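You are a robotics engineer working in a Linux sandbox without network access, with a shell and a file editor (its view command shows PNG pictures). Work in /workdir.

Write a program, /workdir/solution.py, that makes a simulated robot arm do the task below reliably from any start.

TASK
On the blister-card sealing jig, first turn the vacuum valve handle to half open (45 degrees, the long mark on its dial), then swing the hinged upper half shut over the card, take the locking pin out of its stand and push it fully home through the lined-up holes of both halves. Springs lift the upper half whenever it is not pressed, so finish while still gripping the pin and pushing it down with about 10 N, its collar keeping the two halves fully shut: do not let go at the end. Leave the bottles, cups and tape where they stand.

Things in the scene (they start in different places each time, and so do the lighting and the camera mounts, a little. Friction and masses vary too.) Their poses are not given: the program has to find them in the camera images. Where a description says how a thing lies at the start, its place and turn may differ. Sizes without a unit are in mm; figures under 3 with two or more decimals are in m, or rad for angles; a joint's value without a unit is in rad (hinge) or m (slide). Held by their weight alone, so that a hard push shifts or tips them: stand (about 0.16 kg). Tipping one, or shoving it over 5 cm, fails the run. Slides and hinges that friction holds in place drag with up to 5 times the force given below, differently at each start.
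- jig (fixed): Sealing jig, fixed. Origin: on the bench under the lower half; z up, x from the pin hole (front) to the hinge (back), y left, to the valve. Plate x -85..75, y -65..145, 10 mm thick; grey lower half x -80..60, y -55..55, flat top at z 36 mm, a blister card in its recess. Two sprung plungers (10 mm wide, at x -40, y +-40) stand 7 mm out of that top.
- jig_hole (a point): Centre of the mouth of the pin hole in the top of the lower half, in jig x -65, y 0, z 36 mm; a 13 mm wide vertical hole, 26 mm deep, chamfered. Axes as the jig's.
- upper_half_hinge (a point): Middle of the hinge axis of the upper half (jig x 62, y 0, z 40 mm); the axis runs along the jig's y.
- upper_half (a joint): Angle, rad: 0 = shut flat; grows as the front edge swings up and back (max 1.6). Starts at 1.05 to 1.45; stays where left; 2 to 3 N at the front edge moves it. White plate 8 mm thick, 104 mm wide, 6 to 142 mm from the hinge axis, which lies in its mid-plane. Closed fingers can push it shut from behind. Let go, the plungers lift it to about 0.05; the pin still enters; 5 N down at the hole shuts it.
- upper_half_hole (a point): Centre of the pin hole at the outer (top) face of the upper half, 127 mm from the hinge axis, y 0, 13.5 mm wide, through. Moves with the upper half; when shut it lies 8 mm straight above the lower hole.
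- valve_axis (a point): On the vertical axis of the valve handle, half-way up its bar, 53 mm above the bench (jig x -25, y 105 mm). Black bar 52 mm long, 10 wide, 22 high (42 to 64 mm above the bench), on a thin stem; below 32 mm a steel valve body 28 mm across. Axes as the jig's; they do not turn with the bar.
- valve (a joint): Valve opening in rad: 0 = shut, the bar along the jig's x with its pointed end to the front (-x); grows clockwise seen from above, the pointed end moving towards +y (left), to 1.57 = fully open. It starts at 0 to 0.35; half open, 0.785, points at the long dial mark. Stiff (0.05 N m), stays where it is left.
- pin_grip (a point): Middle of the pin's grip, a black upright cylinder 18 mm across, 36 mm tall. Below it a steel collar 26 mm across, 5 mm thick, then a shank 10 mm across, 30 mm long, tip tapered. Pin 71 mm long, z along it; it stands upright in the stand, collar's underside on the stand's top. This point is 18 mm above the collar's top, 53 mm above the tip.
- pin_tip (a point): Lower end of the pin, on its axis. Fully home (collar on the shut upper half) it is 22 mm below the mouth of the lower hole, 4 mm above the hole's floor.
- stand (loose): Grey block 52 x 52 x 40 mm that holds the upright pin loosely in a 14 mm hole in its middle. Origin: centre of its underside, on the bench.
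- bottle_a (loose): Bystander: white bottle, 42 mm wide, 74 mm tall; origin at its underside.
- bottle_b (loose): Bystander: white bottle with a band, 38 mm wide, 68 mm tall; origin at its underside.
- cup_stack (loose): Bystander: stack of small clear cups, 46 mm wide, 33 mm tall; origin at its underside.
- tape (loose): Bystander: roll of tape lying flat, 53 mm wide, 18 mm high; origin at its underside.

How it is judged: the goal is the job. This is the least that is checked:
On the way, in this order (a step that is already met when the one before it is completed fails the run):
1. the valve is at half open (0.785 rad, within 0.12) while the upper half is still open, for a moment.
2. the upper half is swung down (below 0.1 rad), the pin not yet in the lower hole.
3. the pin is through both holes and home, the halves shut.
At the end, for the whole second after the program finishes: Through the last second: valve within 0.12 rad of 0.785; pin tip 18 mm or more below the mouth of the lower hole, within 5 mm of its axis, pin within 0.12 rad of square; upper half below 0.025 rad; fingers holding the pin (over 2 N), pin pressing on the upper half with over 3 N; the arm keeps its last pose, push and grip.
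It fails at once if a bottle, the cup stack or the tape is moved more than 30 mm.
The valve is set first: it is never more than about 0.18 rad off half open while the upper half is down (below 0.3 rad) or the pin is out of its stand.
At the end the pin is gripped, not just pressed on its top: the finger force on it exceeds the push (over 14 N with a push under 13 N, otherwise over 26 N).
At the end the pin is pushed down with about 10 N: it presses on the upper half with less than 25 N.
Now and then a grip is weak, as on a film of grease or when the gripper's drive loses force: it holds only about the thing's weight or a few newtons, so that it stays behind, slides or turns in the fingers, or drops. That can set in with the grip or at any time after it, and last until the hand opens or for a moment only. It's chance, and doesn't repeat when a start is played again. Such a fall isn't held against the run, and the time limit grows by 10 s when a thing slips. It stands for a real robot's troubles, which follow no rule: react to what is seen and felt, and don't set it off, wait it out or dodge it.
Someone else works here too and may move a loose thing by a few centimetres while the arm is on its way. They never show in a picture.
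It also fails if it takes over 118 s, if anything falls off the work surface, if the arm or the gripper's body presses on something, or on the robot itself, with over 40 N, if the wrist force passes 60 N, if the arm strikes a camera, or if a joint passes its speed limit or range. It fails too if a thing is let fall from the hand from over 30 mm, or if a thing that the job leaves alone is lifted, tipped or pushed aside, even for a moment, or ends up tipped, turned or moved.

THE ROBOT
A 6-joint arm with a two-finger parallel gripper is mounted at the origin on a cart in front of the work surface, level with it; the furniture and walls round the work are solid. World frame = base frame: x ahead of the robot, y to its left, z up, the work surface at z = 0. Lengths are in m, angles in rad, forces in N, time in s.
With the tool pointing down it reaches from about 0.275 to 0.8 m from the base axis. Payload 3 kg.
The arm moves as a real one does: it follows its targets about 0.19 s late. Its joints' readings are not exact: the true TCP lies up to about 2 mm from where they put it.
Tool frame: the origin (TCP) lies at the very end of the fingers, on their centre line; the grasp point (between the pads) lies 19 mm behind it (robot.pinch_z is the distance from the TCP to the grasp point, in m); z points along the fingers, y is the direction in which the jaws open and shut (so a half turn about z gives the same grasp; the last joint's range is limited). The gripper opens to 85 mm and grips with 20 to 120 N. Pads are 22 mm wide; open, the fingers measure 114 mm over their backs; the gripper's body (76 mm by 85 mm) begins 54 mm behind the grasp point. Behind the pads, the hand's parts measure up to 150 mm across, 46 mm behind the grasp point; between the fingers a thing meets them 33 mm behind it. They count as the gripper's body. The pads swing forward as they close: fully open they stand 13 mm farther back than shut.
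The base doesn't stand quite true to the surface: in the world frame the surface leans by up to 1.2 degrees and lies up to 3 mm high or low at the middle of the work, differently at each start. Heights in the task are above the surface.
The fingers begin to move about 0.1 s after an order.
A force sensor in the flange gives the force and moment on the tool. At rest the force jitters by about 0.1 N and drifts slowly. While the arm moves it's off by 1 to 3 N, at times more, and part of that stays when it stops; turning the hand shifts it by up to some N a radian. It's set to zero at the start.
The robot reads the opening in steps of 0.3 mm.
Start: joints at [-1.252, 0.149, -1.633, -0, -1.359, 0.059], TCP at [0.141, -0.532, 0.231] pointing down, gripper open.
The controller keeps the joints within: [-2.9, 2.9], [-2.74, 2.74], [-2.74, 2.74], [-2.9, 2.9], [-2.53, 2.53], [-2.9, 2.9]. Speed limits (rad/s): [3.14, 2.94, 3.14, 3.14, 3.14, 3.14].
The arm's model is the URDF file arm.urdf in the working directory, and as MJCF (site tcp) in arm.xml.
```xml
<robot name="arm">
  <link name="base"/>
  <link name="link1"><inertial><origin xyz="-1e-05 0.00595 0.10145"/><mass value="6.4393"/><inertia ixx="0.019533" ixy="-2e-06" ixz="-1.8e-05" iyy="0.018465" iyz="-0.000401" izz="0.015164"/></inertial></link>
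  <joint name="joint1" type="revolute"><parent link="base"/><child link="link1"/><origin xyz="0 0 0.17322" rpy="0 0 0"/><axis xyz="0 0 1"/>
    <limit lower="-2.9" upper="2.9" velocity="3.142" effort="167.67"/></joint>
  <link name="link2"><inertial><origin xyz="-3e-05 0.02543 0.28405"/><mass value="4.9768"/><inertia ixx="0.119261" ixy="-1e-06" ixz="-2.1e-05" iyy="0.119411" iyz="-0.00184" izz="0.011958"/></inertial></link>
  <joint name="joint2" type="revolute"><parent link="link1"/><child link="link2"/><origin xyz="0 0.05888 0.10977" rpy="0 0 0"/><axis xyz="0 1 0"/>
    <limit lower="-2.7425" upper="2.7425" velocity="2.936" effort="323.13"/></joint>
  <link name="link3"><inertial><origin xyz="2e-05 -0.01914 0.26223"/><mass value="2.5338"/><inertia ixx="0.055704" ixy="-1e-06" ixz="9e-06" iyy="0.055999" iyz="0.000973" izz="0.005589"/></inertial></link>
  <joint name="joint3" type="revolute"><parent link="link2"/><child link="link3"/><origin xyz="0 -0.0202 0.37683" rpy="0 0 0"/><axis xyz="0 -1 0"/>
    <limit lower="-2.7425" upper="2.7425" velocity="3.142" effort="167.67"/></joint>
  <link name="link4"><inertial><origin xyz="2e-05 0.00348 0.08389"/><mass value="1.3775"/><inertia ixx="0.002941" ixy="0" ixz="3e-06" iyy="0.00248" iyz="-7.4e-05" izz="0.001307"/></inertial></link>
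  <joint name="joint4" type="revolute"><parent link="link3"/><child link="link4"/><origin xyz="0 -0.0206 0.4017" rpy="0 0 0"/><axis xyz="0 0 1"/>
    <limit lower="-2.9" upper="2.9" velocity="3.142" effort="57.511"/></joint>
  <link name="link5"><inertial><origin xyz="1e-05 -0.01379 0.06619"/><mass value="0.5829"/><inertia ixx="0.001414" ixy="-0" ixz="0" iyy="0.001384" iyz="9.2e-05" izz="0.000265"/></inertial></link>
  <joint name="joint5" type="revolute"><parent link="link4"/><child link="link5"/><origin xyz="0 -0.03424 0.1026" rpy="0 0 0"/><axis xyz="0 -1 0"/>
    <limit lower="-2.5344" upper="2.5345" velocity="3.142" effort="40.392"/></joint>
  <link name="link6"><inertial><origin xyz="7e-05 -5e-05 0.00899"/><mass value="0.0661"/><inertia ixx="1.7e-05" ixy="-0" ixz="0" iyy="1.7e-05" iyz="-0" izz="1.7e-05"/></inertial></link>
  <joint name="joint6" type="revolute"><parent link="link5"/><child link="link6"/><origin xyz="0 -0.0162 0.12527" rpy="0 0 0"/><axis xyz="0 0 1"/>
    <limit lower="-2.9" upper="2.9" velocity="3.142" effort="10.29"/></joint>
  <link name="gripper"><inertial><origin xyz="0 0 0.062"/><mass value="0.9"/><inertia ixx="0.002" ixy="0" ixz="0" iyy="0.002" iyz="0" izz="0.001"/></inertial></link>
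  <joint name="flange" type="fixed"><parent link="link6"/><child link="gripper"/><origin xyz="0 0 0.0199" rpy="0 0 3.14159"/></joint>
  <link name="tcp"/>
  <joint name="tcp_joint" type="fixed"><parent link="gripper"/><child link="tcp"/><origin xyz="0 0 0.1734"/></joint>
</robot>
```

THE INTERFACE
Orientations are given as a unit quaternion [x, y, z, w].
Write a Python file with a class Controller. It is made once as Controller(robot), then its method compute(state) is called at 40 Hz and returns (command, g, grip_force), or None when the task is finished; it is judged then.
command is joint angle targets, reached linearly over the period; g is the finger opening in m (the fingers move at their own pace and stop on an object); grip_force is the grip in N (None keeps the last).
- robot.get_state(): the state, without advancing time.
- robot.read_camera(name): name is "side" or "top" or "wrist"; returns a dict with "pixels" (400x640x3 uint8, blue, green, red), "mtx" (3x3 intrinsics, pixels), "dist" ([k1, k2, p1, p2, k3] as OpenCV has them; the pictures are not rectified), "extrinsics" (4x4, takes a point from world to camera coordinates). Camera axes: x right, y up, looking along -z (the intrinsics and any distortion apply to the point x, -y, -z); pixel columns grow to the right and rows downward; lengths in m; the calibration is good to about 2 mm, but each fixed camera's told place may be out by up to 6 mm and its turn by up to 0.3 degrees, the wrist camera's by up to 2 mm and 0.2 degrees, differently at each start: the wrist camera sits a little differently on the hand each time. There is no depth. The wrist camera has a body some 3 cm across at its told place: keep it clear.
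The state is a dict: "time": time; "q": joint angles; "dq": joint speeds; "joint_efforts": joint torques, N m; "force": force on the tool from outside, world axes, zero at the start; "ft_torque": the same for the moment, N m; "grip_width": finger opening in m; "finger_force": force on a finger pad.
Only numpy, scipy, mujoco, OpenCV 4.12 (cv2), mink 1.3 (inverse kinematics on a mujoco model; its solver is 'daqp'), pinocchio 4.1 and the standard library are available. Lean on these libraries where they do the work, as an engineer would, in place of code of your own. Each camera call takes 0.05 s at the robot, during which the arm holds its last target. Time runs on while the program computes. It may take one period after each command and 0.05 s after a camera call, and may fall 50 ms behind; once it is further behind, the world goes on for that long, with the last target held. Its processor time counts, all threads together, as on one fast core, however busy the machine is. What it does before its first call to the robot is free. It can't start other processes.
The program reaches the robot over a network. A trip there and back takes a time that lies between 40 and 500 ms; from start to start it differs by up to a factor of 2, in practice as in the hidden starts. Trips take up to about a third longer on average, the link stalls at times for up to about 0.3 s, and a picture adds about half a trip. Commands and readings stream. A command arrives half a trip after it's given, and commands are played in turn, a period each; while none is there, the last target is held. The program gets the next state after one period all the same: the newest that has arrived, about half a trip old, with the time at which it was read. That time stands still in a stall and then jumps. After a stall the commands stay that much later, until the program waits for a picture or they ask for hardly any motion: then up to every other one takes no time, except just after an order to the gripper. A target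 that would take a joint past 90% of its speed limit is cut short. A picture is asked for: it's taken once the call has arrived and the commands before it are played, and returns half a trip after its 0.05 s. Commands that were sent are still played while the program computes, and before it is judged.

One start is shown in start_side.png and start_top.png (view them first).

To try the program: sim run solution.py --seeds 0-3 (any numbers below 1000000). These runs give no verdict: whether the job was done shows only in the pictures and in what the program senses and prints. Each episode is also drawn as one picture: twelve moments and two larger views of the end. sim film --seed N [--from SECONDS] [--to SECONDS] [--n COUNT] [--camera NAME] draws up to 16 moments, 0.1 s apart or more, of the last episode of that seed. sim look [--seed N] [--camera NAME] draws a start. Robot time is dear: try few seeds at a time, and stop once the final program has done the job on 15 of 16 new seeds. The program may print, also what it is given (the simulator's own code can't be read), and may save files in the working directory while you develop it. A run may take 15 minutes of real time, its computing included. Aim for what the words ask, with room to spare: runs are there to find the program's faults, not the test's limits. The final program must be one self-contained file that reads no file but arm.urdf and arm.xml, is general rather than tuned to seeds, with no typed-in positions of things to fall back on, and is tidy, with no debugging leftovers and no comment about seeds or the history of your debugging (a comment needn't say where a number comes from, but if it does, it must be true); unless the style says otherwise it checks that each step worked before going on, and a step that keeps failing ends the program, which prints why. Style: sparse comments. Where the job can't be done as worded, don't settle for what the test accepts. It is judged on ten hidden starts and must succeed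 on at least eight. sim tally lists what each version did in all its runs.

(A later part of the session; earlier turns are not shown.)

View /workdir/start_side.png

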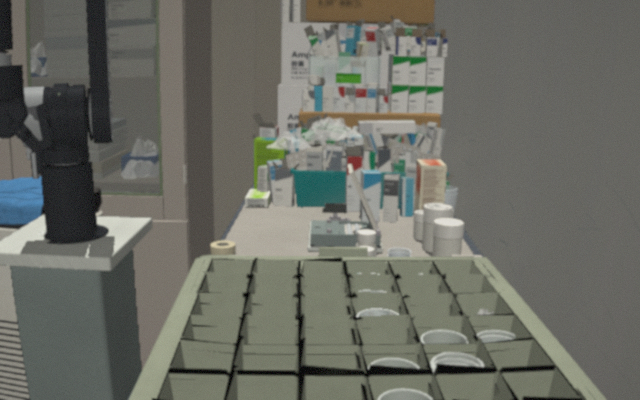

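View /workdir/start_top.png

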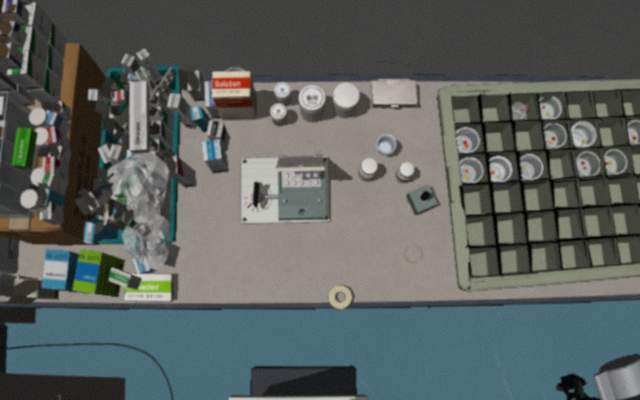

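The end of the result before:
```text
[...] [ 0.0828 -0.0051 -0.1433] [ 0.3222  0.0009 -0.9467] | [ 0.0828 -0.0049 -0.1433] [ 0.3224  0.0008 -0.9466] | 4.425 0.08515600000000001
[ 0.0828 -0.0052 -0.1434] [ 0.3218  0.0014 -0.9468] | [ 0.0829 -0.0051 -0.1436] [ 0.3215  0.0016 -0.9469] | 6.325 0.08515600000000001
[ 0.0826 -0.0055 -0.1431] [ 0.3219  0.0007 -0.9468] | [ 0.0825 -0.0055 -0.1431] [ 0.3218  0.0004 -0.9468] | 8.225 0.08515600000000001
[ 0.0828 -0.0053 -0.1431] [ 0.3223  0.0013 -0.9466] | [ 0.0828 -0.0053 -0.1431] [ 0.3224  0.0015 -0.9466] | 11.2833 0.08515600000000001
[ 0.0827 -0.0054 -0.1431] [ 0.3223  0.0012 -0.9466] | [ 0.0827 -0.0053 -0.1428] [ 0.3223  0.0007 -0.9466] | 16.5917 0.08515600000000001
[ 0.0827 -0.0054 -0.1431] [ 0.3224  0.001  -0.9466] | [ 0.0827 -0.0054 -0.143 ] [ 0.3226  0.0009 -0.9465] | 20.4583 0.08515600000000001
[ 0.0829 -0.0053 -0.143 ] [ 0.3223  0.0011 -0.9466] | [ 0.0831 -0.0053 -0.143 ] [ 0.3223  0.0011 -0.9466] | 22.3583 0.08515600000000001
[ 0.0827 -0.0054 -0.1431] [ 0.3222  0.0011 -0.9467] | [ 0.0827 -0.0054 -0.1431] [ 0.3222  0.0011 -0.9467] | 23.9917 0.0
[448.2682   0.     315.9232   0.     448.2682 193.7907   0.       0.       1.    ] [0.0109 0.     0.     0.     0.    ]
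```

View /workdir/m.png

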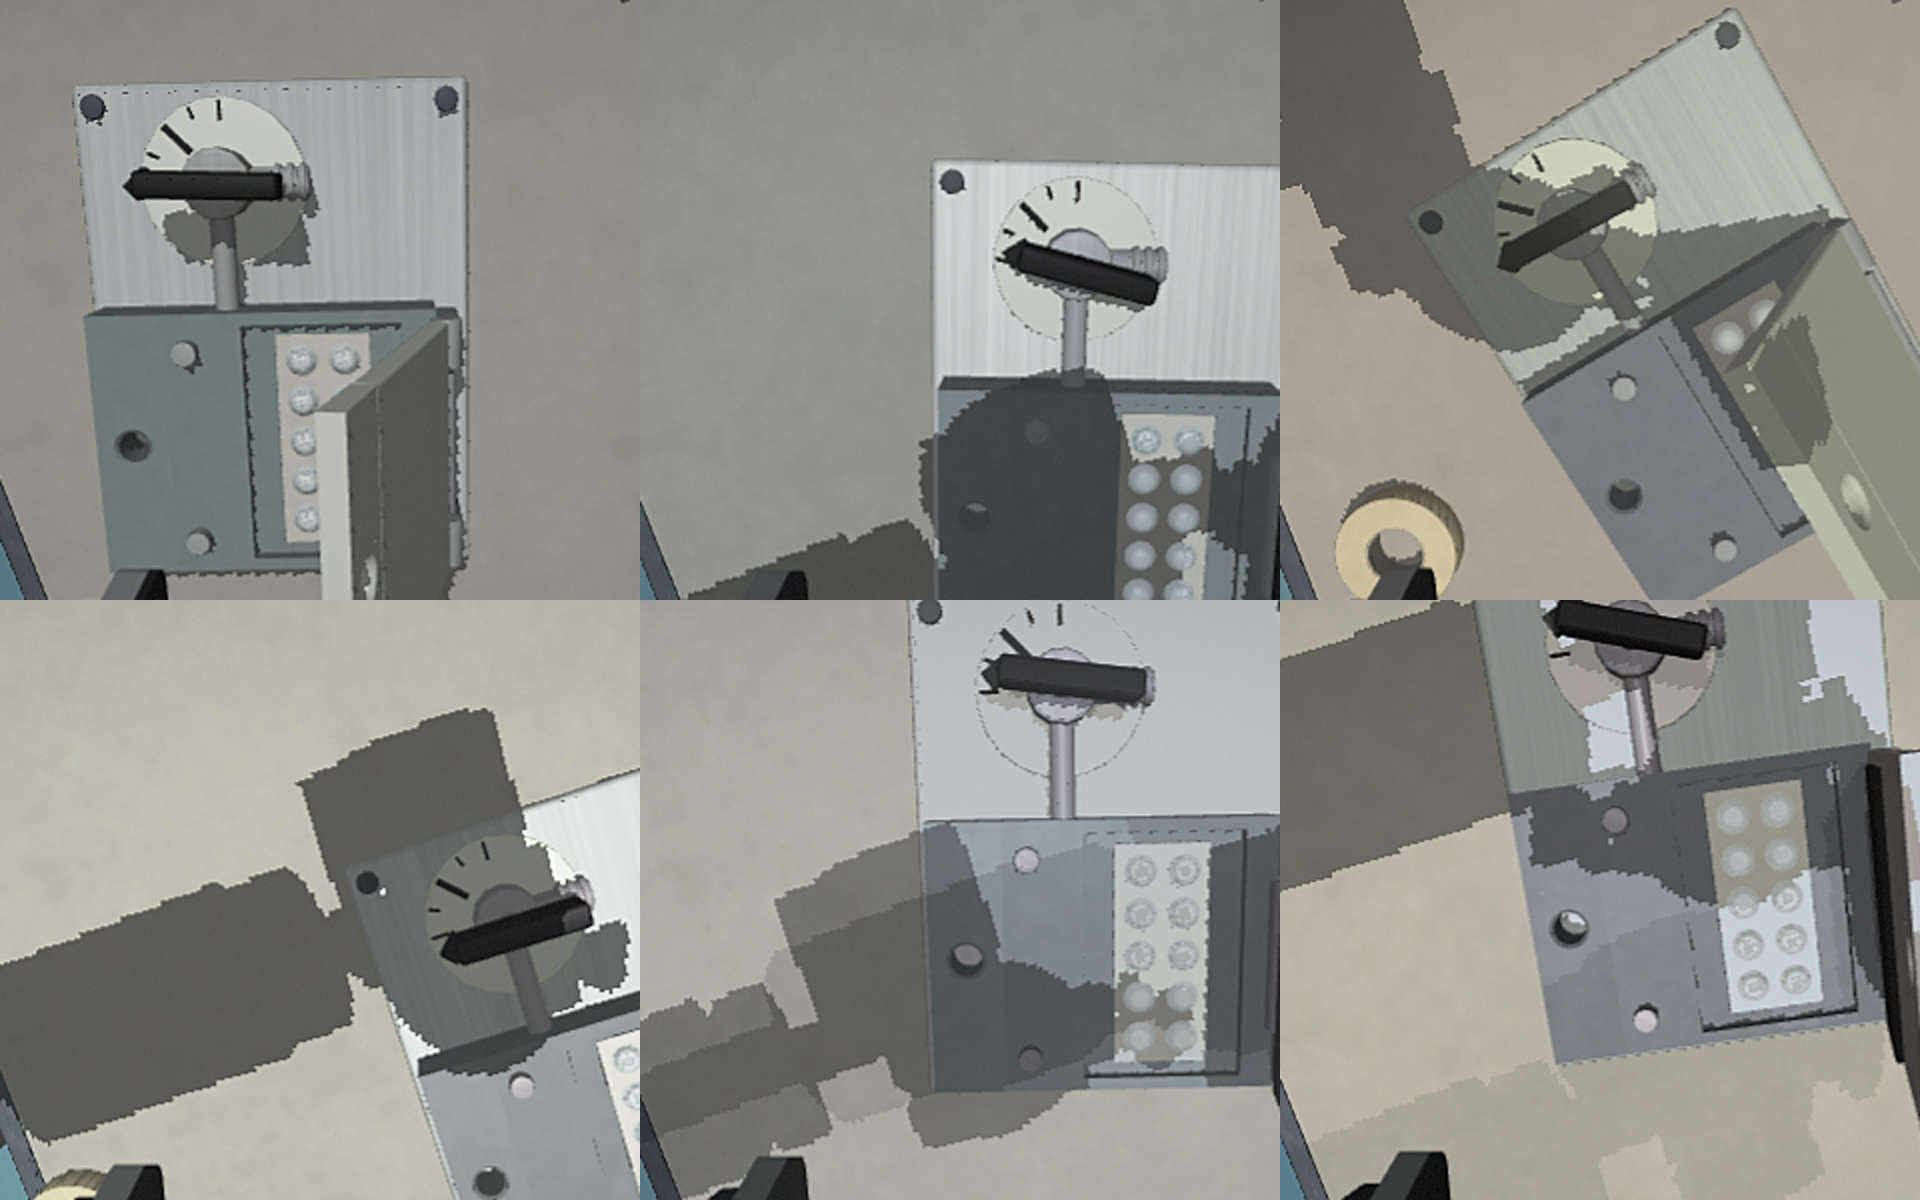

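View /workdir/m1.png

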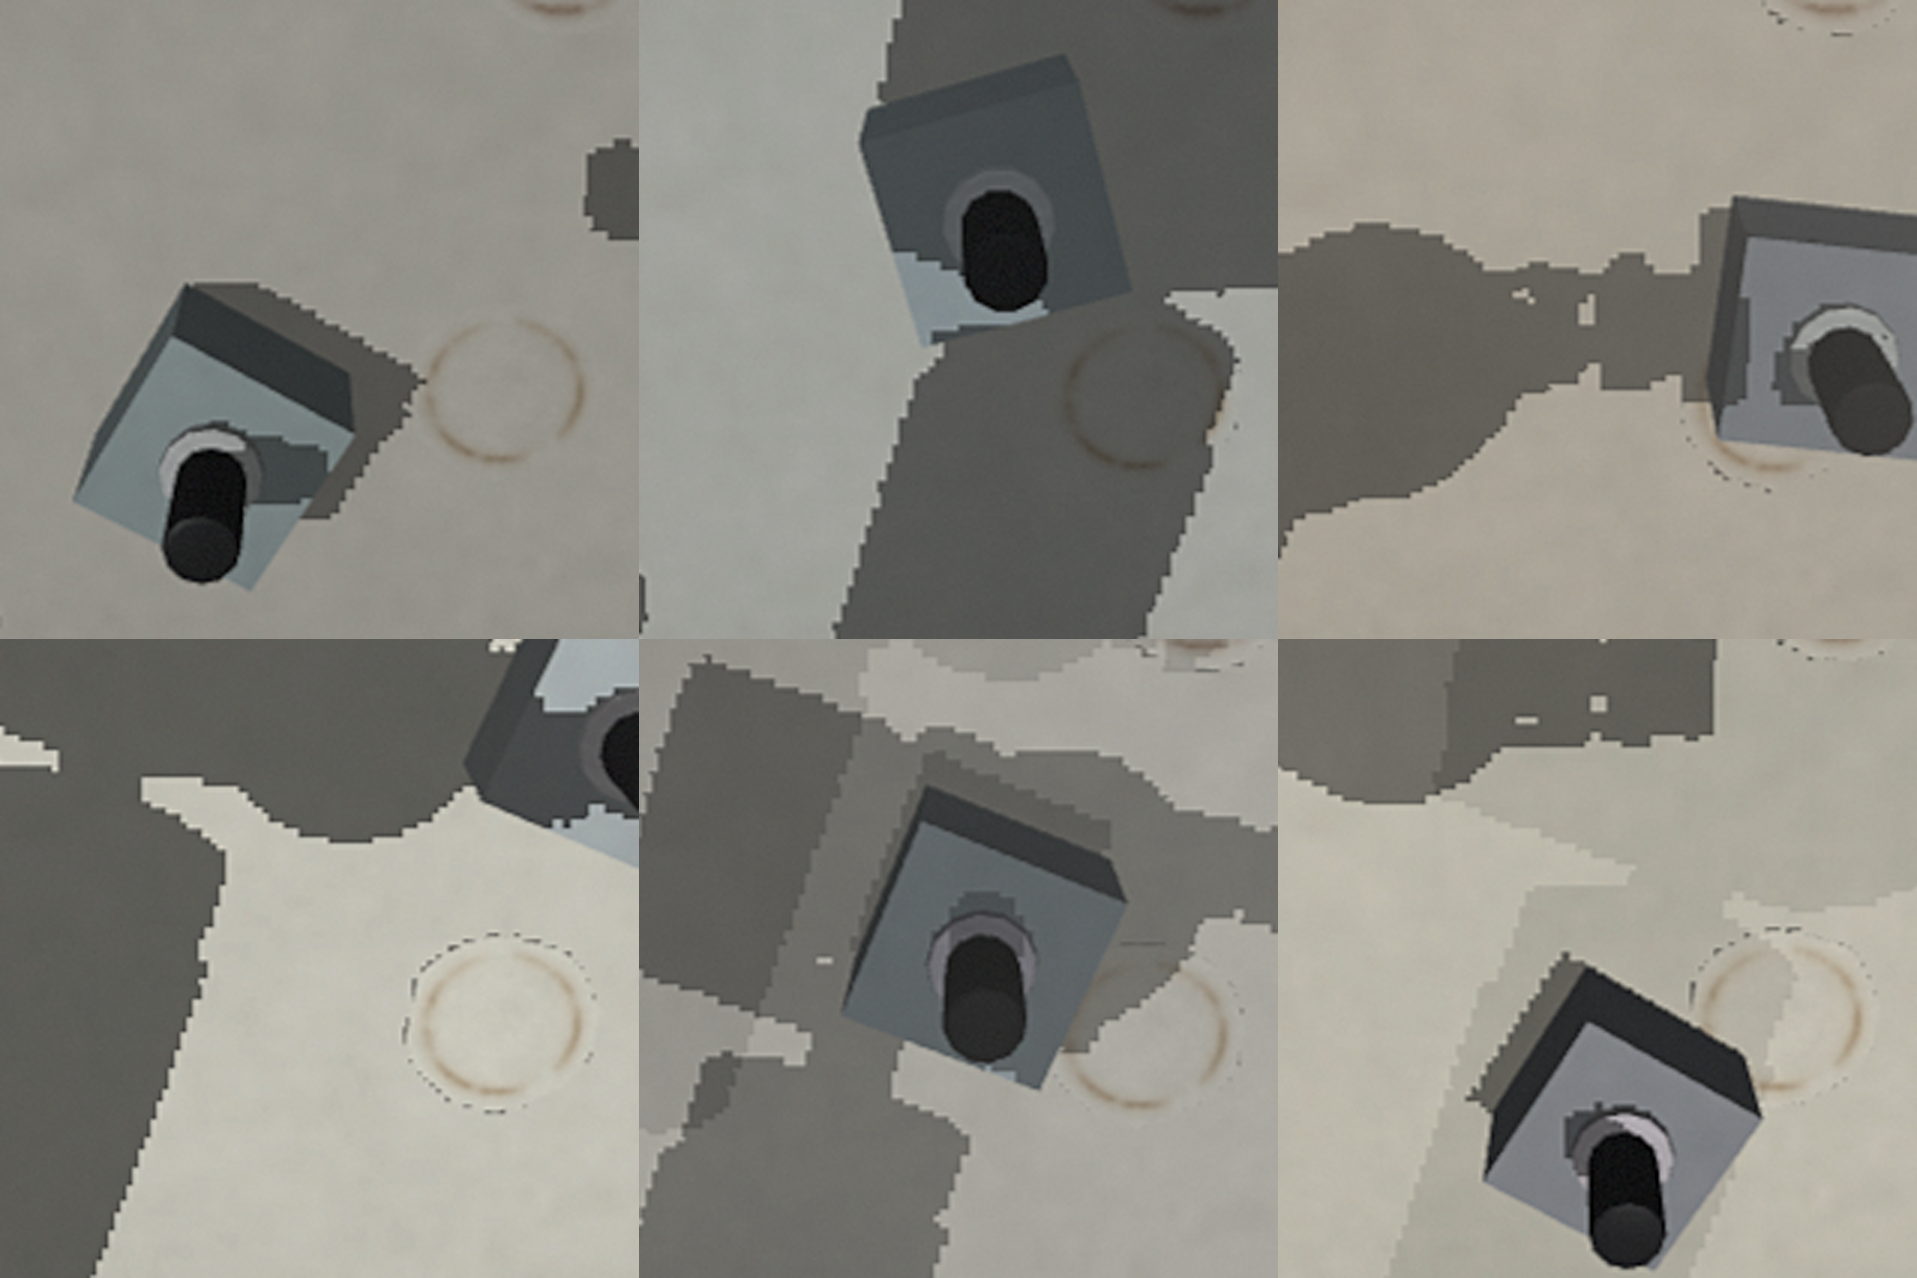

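```bash
cd /workdir; cat > dev/vis.py <<'E'
import cv2
import mink
import mujoco
import numpy as np
from scipy.optimize import least_squares
from scipy.spatial.transform import Rotation

cv2.setNumThreads(1)


def free_joints(name):
    axes = {"x": "1 0 0", "y": "0 1 0", "z": "0 0 1"}
    slides = [f'<joint name="{name}_{a}" type="slide" axis="{v}"/>' for a, v in axes.items()]
    hinges = [f'<joint name="{name}_r{a}" axis="{v}"/>' for a, v in axes.items()]
    return "".join(slides + hinges)


def pin_geoms(name):
    return f"""
      <geom name="{name}_grip" type="cylinder" size=".009 .018"/>
      <geom name="{name}_collar" type="cylinder" size=".013 .0025" pos="0 0 -.0205"/>
      <geom name="{name}_shank" type="cylinder" size=".005 .012" pos="0 0 -.035"/>"""


def finger(name, side):
    return f"""
      <body name="{name}">
        <joint name="{name}_y" type="slide" axis="0 {side} 0"/>
        <joint name="{name}_z" type="slide" axis="0 0 -1"/>
        <geom name="{name}_pad" type="box" size=".011 .0035 .0187" pos="0 {side * .0035} -.0187"/>
        <geom type="box" size=".012 .005 .022" pos="0 {side * .012} -.028"/>
        <geom type="box" size=".016 .03 .015" pos="0 {side * .022} -.058"/>
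      </body>"""


SCENE = f"""
<mujoco><compiler angle="radian" boundmass="1" boundinertia="1"/><worldbody>
  <body name="jig">{free_joints("jig")}
    <geom name="plate" type="box" size=".08 .105 .005" pos="-.005 .04 .005"/>
    <geom name="lower" type="box" size=".07 .055 .013" pos="-.01 0 .023"/>
    <geom name="hole" type="cylinder" size=".0075 .0001" pos="-.065 0 .036"/>
    <geom name="plunger_l" type="cylinder" size=".005 .0035" pos="-.04 .04 .0395"/>
    <geom name="plunger_r" type="cylinder" size=".005 .0035" pos="-.04 -.04 .0395"/>
    <geom name="screw_f" type="cylinder" size=".0053 .001" pos="-.077 .137 .011"/>
    <geom name="screw_b" type="cylinder" size=".0053 .001" pos=".067 .137 .011"/>
    <body name="lid" pos=".062 0 .04"><joint name="lid" axis="0 1 0"/>
      <geom name="lid" type="box" size=".068 .052 .004" pos="-.074 0 0"/>
      <geom name="lid_hole" type="cylinder" size=".00675 .0001" pos="-.127 0 .004"/>
    </body>
    <body name="valve" pos="-.025 .105 .053"><joint name="valve" axis="0 0 -1"/>
      <geom name="bar" type="box" size=".026 .005 .011"/>
    </body>
  </body>
  <body name="stand">{free_joints("stand")}
    <geom name="stand" type="box" size=".026 .026 .02" pos="0 0 .02"/>
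    <body name="pin" pos="0 0 .063">
      <joint name="pin_x" type="slide" axis="1 0 0"/><joint name="pin_y" type="slide" axis="0 1 0"/>
      {pin_geoms("pin")}
    </body>
  </body>
  <body name="hand" mocap="true" pos="0 0 -1">
    <body name="mount">{free_joints("mount")}</body>
    {finger("left", 1)}{finger("right", -1)}
  </body>
</worldbody></mujoco>"""

JIG = ["plate", "lower", "hole", "plunger_l", "plunger_r", "screw_f", "screw_b"]
BLACK = ("bar", "pin_grip", "left_pad", "right_pad")


def unit(v):
    return v / np.maximum(np.linalg.norm(v, axis=-1, keepdims=True), 1e-12)


def pad_setback(width):
    return 0.013 * (width / 0.085) ** 2


class View:
    """One picture with its camera; hand and width are given for the wrist camera."""

    def __init__(self, shot, hand=None, width=0.0):
        self.mtx, self.dist = np.array(shot["mtx"], float), np.array(shot["dist"], float)
        self.pose = np.linalg.inv(shot["extrinsics"]) @ np.diag([1.0, -1, -1, 1])
        self.hand, self.width = hand, width
        self.image = cv2.GaussianBlur(shot["pixels"].astype(np.float32), (0, 0), 0.7)

    def sample(self, uv):
        return cv2.remap(self.image, uv.astype(np.float32), None, cv2.INTER_LINEAR, borderMode=cv2.BORDER_REPLICATE)

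    def edge_field(self, blur):
        """Edge direction as a doubled-angle vector whose length saturates with contrast."""
        log = cv2.GaussianBlur(np.log(self.image + 20), (0, 0), blur)
        gx, gy = (cv2.Sobel(log, -1, *d, scale=1 / 8) for d in ((1, 0), (0, 1)))
        xx, yy, xy = ((a * b).mean(2) for a, b in ((gx, gx), (gy, gy), (gx, gy)))
        return np.dstack([xx - yy, 2 * xy]) / (xx + yy + (0.025 / blur) ** 2)[..., None]


class Scene:
    """The known shapes as a MuJoCo model, whose joints are fitted to edges in pictures."""

    def __init__(self):
        self.m = mujoco.MjModel.from_xml_string(SCENE)
        self.d = mujoco.MjData(self.m)

    def get(self, names):
        return np.array([self.d.joint(n).qpos[0] for n in names])

    def set(self, **values):
        for name, value in values.items():
            self.d.joint(name).qpos[0] = value
        mujoco.mj_kinematics(self.m, self.d)

    def frame(self, body):
        b = self.d.body(body)
        return b.xpos.copy(), b.xmat.reshape(3, 3).copy()

    def camera(self, view):
        """Put the hand where it was for this view; return the camera's corrected place and turn."""
        p, R = view.pose[:3, 3], view.pose[:3, :3]
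        if view.hand is None:
            self.d.mocap_pos[0] = 0, 0, -1
            self.set()
            return p, R
        hand_p, hand_R = view.hand
        self.d.mocap_pos[0] = hand_p
        mujoco.mju_mat2Quat(self.d.mocap_quat[0], hand_R.ravel())
        half, back = view.width / 2, pad_setback(view.width)
        self.set(left_y=half, right_y=half, left_z=back, right_z=back)
        mount_p, mount_R = self.frame("mount")
        return p + mount_p - hand_p, mount_R @ hand_R.T @ R

    def project(self, view, points):
        eye, R = self.camera(view)
        local = np.atleast_2d(points - eye) @ R
        return cv2.projectPoints(local, np.zeros(3), np.zeros(3), view.mtx, view.dist)[0][:, 0]

    def unproject(self, view, uv, z):
        eye, R = self.camera(view)
        xy = cv2.undistortPoints(np.array(uv, float).reshape(1, 1, 2), view.mtx, view.dist).ravel()
        ray = R @ [*xy, 1]
        return eye + ray * (z - eye[2]) / ray[2]

    def to_world(self, view, ids, local):
        self.camera(view)
        return self.d.geom_xpos[ids] + np.einsum("nij,nj->ni", self.d.geom_xmat[ids].reshape(-1, 3, 3), local)

    def geom_edges(self, gid, eye, step):
        """Points and tangents along a box's edges, or a cylinder's rims and flanks, in its own frame."""
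        size = self.m.geom_size[gid]
        lines, points, tangents = [], [], []
        if self.m.geom_type[gid] == mujoco.mjtGeom.mjGEOM_BOX:
            for k in range(3):
                for a, b in ((1, 1), (1, -1), (-1, 1), (-1, -1)):
                    lines.append((np.roll([0, a, b], k) * size, np.eye(3)[k], size[k]))
        else:
            r, h = size[:2]
            a = np.linspace(0, 2 * np.pi, max(12, int(4 * np.pi * r / step)), endpoint=False)
            for z in (h, -h) if h > 0.002 else (h,):
                points.append(np.c_[r * np.cos(a), r * np.sin(a), np.full_like(a, z)])
                tangents.append(np.c_[-np.sin(a), np.cos(a), 0 * a])
            e = (eye - self.d.geom_xpos[gid]) @ self.d.geom_xmat[gid].reshape(3, 3)
            if h > 0.005 and np.hypot(*e[:2]) > 2 * r:
                for side in (1, -1):
                    a = np.arctan2(e[1], e[0]) + side * np.arccos(r / np.hypot(*e[:2]))
                    lines.append((r * np.array([np.cos(a), np.sin(a), 0]), np.eye(3)[2], h))
        for centre, along, half in lines:
            s = np.arange(step / 2, half - step / 3, step)
            points.append(centre + np.r_[-s, s][:, None] * along)
            tangents.append(np.tile(along, (2 * len(s), 1)))
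        return np.vstack(points), np.vstack(tangents)

    def outline(self, view, geoms, step):
        """Visible edge points of the geoms: geom ids, local points, pixels and image normals."""
        eye, _ = self.camera(view)
        gids = [self.m.geom(g).id for g in geoms]
        edges = [self.geom_edges(g, eye, step) for g in gids]
        ids = np.repeat(gids, [len(p) for p, _ in edges])
        local, tangents = (np.vstack(part) for part in zip(*edges))
        points = self.to_world(view, ids, local)
        uv = self.project(view, points)
        along = self.project(view, self.to_world(view, ids, local + 1e-3 * tangents)) - uv
        hit = np.zeros(1, np.int32)
        reach = np.array([mujoco.mj_ray(self.m, self.d, eye, p - eye, None, 1, -1, hit) for p in points])
        length = np.linalg.norm(along, axis=1)
        keep = ((reach < 0) | (reach > 0.997)) & (length > 0.3 * np.median(length))
        keep &= np.all((uv > 4) & (uv < np.array(view.image.shape[1::-1]) - 5), axis=1)
        normals = unit(along[:, ::-1] * [1, -1])
        return ids[keep], local[keep], uv[keep], normals[keep]

    def search(self, view, geoms, body, variants, radius, blur=1.2, step=0.003):
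        """Try each set of joint values, sliding the outline over the picture; keep the best."""
        field = view.edge_field(blur)
        pad = int(radius) + 1
        field = cv2.copyMakeBorder(field, pad, pad, pad, pad, cv2.BORDER_CONSTANT)
        best = -np.inf, {}, np.zeros(2)
        for variant in variants:
            self.set(**variant)
            _, _, uv, n = self.outline(view, geoms, step)
            if len(uv) < 10:
                continue
            uv = np.round(uv).astype(int)
            low, high = uv.min(0), uv.max(0) + 1
            template = np.zeros((*(high - low)[::-1], 2), np.float32)
            template[uv[:, 1] - low[1], uv[:, 0] - low[0]] = np.c_[n[:, 0] ** 2 - n[:, 1] ** 2, 2 * n.prod(1)]
            window = field[low[1]:high[1] + 2 * pad, low[0]:high[0] + 2 * pad]
            scores = cv2.matchTemplate(window, template, cv2.TM_CCORR) / (np.abs(template).any(2).sum() + 10)
            _, score, _, at = cv2.minMaxLoc(scores)
            if score > best[0]:
                best = score, variant, np.array(at) - pad
        score, variant, shift = best
        self.set(**variant)
        if body:
            p = self.d.geom(geoms[0]).xpos.copy()
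            move = self.unproject(view, self.project(view, p)[0] + shift, p[2]) - p
            x, y = self.get([f"{body}_x", f"{body}_y"]) + move[:2]
            self.set(**{f"{body}_x": x, f"{body}_y": y})
        return score

    def match(self, view, geoms, reach, step):
        """Pair outline points with the nearest strong edge across them."""
        ids, local, uv, n = self.outline(view, geoms, step)
        if not len(ids):
            return ids, local, uv, n, np.zeros(0)
        s = np.arange(-reach - 1, reach + 1.01, 0.5)
        line = uv[:, None] + s[:, None] * n[:, None]
        along = (n[:, ::-1] * [1, -1])[:, None]
        profile = np.mean([view.sample(line + k * along) for k in (-1.5, 0, 1.5)], axis=0)
        slope = np.linalg.norm(profile[:, 2:] - profile[:, :-2], axis=2)
        contrast = (slope / (np.linalg.norm(profile[:, 1:-1], axis=2) + 30))[:, 1:-1]
        a, b, c = slope[:, :-2], slope[:, 1:-1], slope[:, 2:]
        strength = contrast / (contrast + 0.04) * ((b >= a) & (b > c))
        k = np.argmax(strength * np.exp(-0.5 * (s[2:-2] / reach) ** 2), axis=1)
        a, b, c, strength = (x[np.arange(len(k)), k] for x in (a, b, c, strength))
        offset = s[2:-2][k] + 0.25 * (a - c) / np.minimum(a - 2 * b + c, -1e-6)
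        weight = np.clip(2 * strength - 0.4, 0, 1)
        return ids, local, uv + np.where(weight > 0, offset, 0)[:, None] * n, n, weight

    def fit(self, views, geoms, spread, reaches=(5, 3, 2), step=0.003):
        """Refine the joints named in spread (their prior deviations); return the share of edges found."""
        names, sigma = list(spread), np.array(list(spread.values()))
        start, x = self.get(names), np.zeros(len(names))

        def errors(x):
            self.set(**dict(zip(names, start + x * sigma)))
            return np.concatenate([((self.project(v, self.to_world(v, ids, local)) - uv) * n).sum(1)
                                   for v, (ids, local, uv, n, _) in pairs])

        for reach in reaches:
            pairs = [(v, self.match(v, geoms, reach, step)) for v in views]
            pairs = [(v, m) for v, m in pairs if len(m[0])]
            if not pairs:
                return 0.0
            weight = np.concatenate([m[4] for _, m in pairs])
            scale = reach / 4

            def residuals(x):
                e = errors(x) / scale
                return np.r_[weight * np.sign(e) * np.sqrt(np.log1p(e * e)), 2 * x]

            x = least_squares(residuals, x, diff_step=None, max_nfev=6, ftol=1e-3).x
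            error = errors(x)
        return float(np.mean((np.abs(error) < 1) & (weight > 0)))
E
cat > dev/util.py <<'E'
import sys,pickle,glob,time
sys.path.insert(0,'/workdir/dev')
import numpy as np,cv2,mujoco
np.set_printoptions(precision=4,suppress=True,linewidth=170)
_m=mujoco.MjModel.from_xml_path('/workdir/arm.xml');_d=mujoco.MjData(_m)
def fk(q):
    _d.qpos[:]=q;mujoco.mj_kinematics(_m,_d);return _d.site_xpos[0].copy(),_d.site_xmat[0].reshape(3,3).copy()
def draw(sc,v,geoms,zoom=2,size=(640,480),step=0.003):
    ids,l,uv,n=sc.outline(v,geoms,step)
    c=(uv.min(0)+uv.max(0))/2 if len(uv) else np.array([320,200])
    M=np.array([[zoom,0,size[0]/2-zoom*c[0]],[0,zoom,size[1]/2-zoom*c[1]]],float)
    im=cv2.warpAffine(np.clip(v.image,0,255).astype(np.uint8),M,size,flags=cv2.INTER_CUBIC)
    for p in uv: cv2.circle(im,tuple(np.round((M@[*p,1])*16).astype(int)),14,(0,0,255),-1,cv2.LINE_AA,4)
    return im
def sheet(ims,cols,name='m.png'):
    ims=list(ims)
    while len(ims)%cols: ims.append(ims[0]*0)
    cv2.imwrite(name,np.vstack([np.hstack(ims[i:i+cols]) for i in range(0,len(ims),cols)]))
E
cat > dev/t1.py <<'E'
from util import *
from vis import *
ims=[];ims2=[]
for f in sorted(glob.glob('data/a*')):
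    d=pickle.load(open(f,'rb'))
    V=[View(d[0])]+[View(c,fk(c['st']['q']),c['st']['grip_width']) for c in d[1:]]
    sc=Scene();sc.set(jig_x=.58,jig_y=.0,lid=1.3,valve=.17,stand_x=.55,stand_y=-.15,stand_z=-1)
    t=time.time()
    s=sc.search(V[0],JIG+['bar'],'jig',[dict(jig_rz=a) for a in np.arange(-.8,.81,.04)],110,blur=1.,step=.004)
    J=['jig_'+a for a in 'x y z rx ry rz'.split()]
    print('top',s,sc.get(J),time.time()-t)
    sc.set(stand_z=0)
    s=sc.search(V[0],['stand','pin_grip'],'stand',[dict(stand_rz=a) for a in np.arange(0,1.57,.1)],110,blur=.8,step=.002)
    print('stand',s,sc.get(['stand_x','stand_y','stand_rz']),time.time()-t)
    ims.append(draw(sc,V[0],JIG+['bar','stand','pin_grip'],2.5))
    a0=sc.get(['jig_rz'])[0]
    s=sc.search(V[4],JIG,'jig',[dict(jig_rz=a0+a) for a in np.arange(-.06,.061,.015)],30)
    s2=sc.search(V[4],['lid'],None,[dict(lid=a) for a in np.arange(0,1.6,.02)],2)
    s3=sc.search(V[4],['bar'],None,[dict(valve=a) for a in np.arange(-.1,1.6,.05)],2)
    print(s,s2,s3,sc.get(J+['lid','valve']),time.time()-t)
    sp=dict(jig_x=.01,jig_y=.01,jig_z=.005,jig_rx=.015,jig_ry=.015,jig_rz=.05,lid=.05,valve=.1)
    s=sc.fit([V[4]],JIG+['bar','lid'],sp)
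    print(s,sc.get(J+['lid','valve']),time.time()-t)
    s=sc.fit(V[1:6],JIG+['bar','lid'],dict(sp,mount_x=.003,mount_y=.003,mount_z=.003,mount_rx=.003,mount_ry=.003,mount_rz=.003),reaches=(8,5,3,2,2))
    print(s,sc.get(J+['lid','valve']),sc.get(['mount_'+a for a in 'x y z rx ry rz'.split()]),time.time()-t)
    ims2.append(draw(sc,V[4],JIG+['bar','lid'],2,(640,600)))
sheet(ims,3);sheet(ims2,3,'m1.png')
E
python dev/t1.py
```

View /workdir/m.png

View /workdir/m1.png

```text
top 0.614014825658672 [ 0.5111  0.0321  0.      0.      0.     -0.24  ] 0.3827052116394043
stand 0.5592135563949866 [ 0.4751 -0.1982  1.1   ] 0.4812812805175781
0.6599585838567198 0.581818997130102 0.7413716316223145 [ 0.5043  0.0249  0.      0.      0.     -0.255   1.34    0.05  ] 0.9540281295776367
0.9161028416779432 [ 0.5045  0.0259  0.0004  0.001  -0.0201 -0.2526  1.3491  0.0313] 1.0048203468322754
0.7601701675086413 [ 0.5053  0.0277  0.0004  0.004  -0.0151 -0.251   1.3416  0.0309] [ 0.0021 -0.0001 -0.0004 -0.0006 -0.0002 -0.0021] 1.5004734992980957
top 0.576185497856512 [ 0.58   -0.0259  0.      0.      0.     -0.28  ] 0.3844137191772461
stand 0.6272334950492982 [ 0.5383 -0.2357  0.2   ] 0.48608946800231934
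0.6978041370462927 0.7620230437703215 0.8030296564102173 [ 0.5738 -0.0289  0.      0.      0.     -0.295   1.46    0.25  ] 0.9429657459259033
0.7883817427385892 [ 0.5753 -0.0277  0.0037 -0.0034 -0.0076 -0.2905  1.453   0.24  ] 1.0011119842529297
0.721825520024837 [ 0.5761 -0.0258  0.0027 -0.0043  0.0009 -0.2913  1.4478  0.2358] [ 0.001  -0.0004  0.0002 -0.0032  0.003  -0.0012] 1.4710938930511475
top 0.5789481121560801 [0.5805 0.0257 0.     0.     0.     0.28  ] 0.35321044921875
stand 0.6316704671891009 [ 0.4987 -0.2779  1.5   ] 0.44590234756469727
0.5998987706212628 0.632974853515625 0.7199881871541342 [0.5813 0.0155 0.     0.     0.     0.265  1.18   0.05  ] 0.9623255729675293
0.8296398891966759 [ 0.581   0.0162  0.0006 -0.0027  0.004   0.2669  1.1784  0.0467] 1.0146198272705078
0.7627644569816643 [ 0.5836  0.0166 -0.0002 -0.006   0.0117  0.2648  1.1673  0.0517] [ 0.0013  0.0015 -0.0002 -0.0031  0.0014  0.0006] 1.487250566482544
top 0.5689189935186106 [ 0.6399 -0.0573  0.      0.      0.      0.08  ] 0.3446695804595947
stand 0.5662683660333807 [ 0.562  -0.3009  1.2   ] 0.43483805656433105
0.6329447815173479 0.7099098672672194 0.7001684865643901 [ 0.6325 -0.0534  0.      0.      0.      0.05    1.36    0.    ] 0.8728652000427246
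0.8389830508474576 [ 0.6328 -0.0544 -0.0022 -0.0047  0.003   0.0433  1.3472  0.0111] 0.9179890155792236
0.7562634216177523 [ 0.6347 -0.0538 -0.0022 -0.0139 -0.0076  0.0449  1.354   0.007 ] [ 0.0007 -0.0001  0.0006 -0.0035  0.0012 -0.0006] 1.2969541549682617
top 0.503109986068218 [ 0.5879  0.0417  0.      0.      0.     -0.24  ] 0.35579919815063477
stand 0.6262615877039293 [ 0.5045 -0.2269  1.2   ] 0.4497039318084717
0.5627120792164522 0.7705123744060084 0.7584555841261341 [ 0.5918  0.0398  0.      0.      0.     -0.255   1.44    0.1   ] 0.8894193172454834
0.7946708463949843 [ 0.5911  0.0397  0.     -0.0066  0.0089 -0.2537  1.4396  0.125 ] 0.9351294040679932
0.791653975022845 [ 0.5918  0.0398  0.002  -0.0191  0.0035 -0.2559  1.4473  0.1121] [-0.0003  0.0009 -0.0015  0.0002  0.0023  0.0013] 1.4278185367584229
top 0.6192190818416262 [ 0.5827  0.0647  0.      0.      0.     -0.12  ] 0.3591451644897461
stand 0.6604569175026633 [ 0.4522 -0.2313  1.    ] 0.46068239212036133
0.6787251467427249 0.8010714548938679 0.7819209465613732 [ 0.5824  0.0639  0.      0.      0.     -0.135   1.42    0.3   ] 0.9457085132598877
0.7287822878228782 [ 0.5813  0.064  -0.0021 -0.0025 -0.0029 -0.1328  1.4246  0.2894] 0.9964971542358398
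0.7267857142857143 [ 0.5816  0.064  -0.0002  0.0053  0.0028 -0.1327  1.4147  0.3005] [ 0.0001 -0.0002 -0.0018 -0.0008 -0.0004 -0.0013] 1.4563367366790771
```

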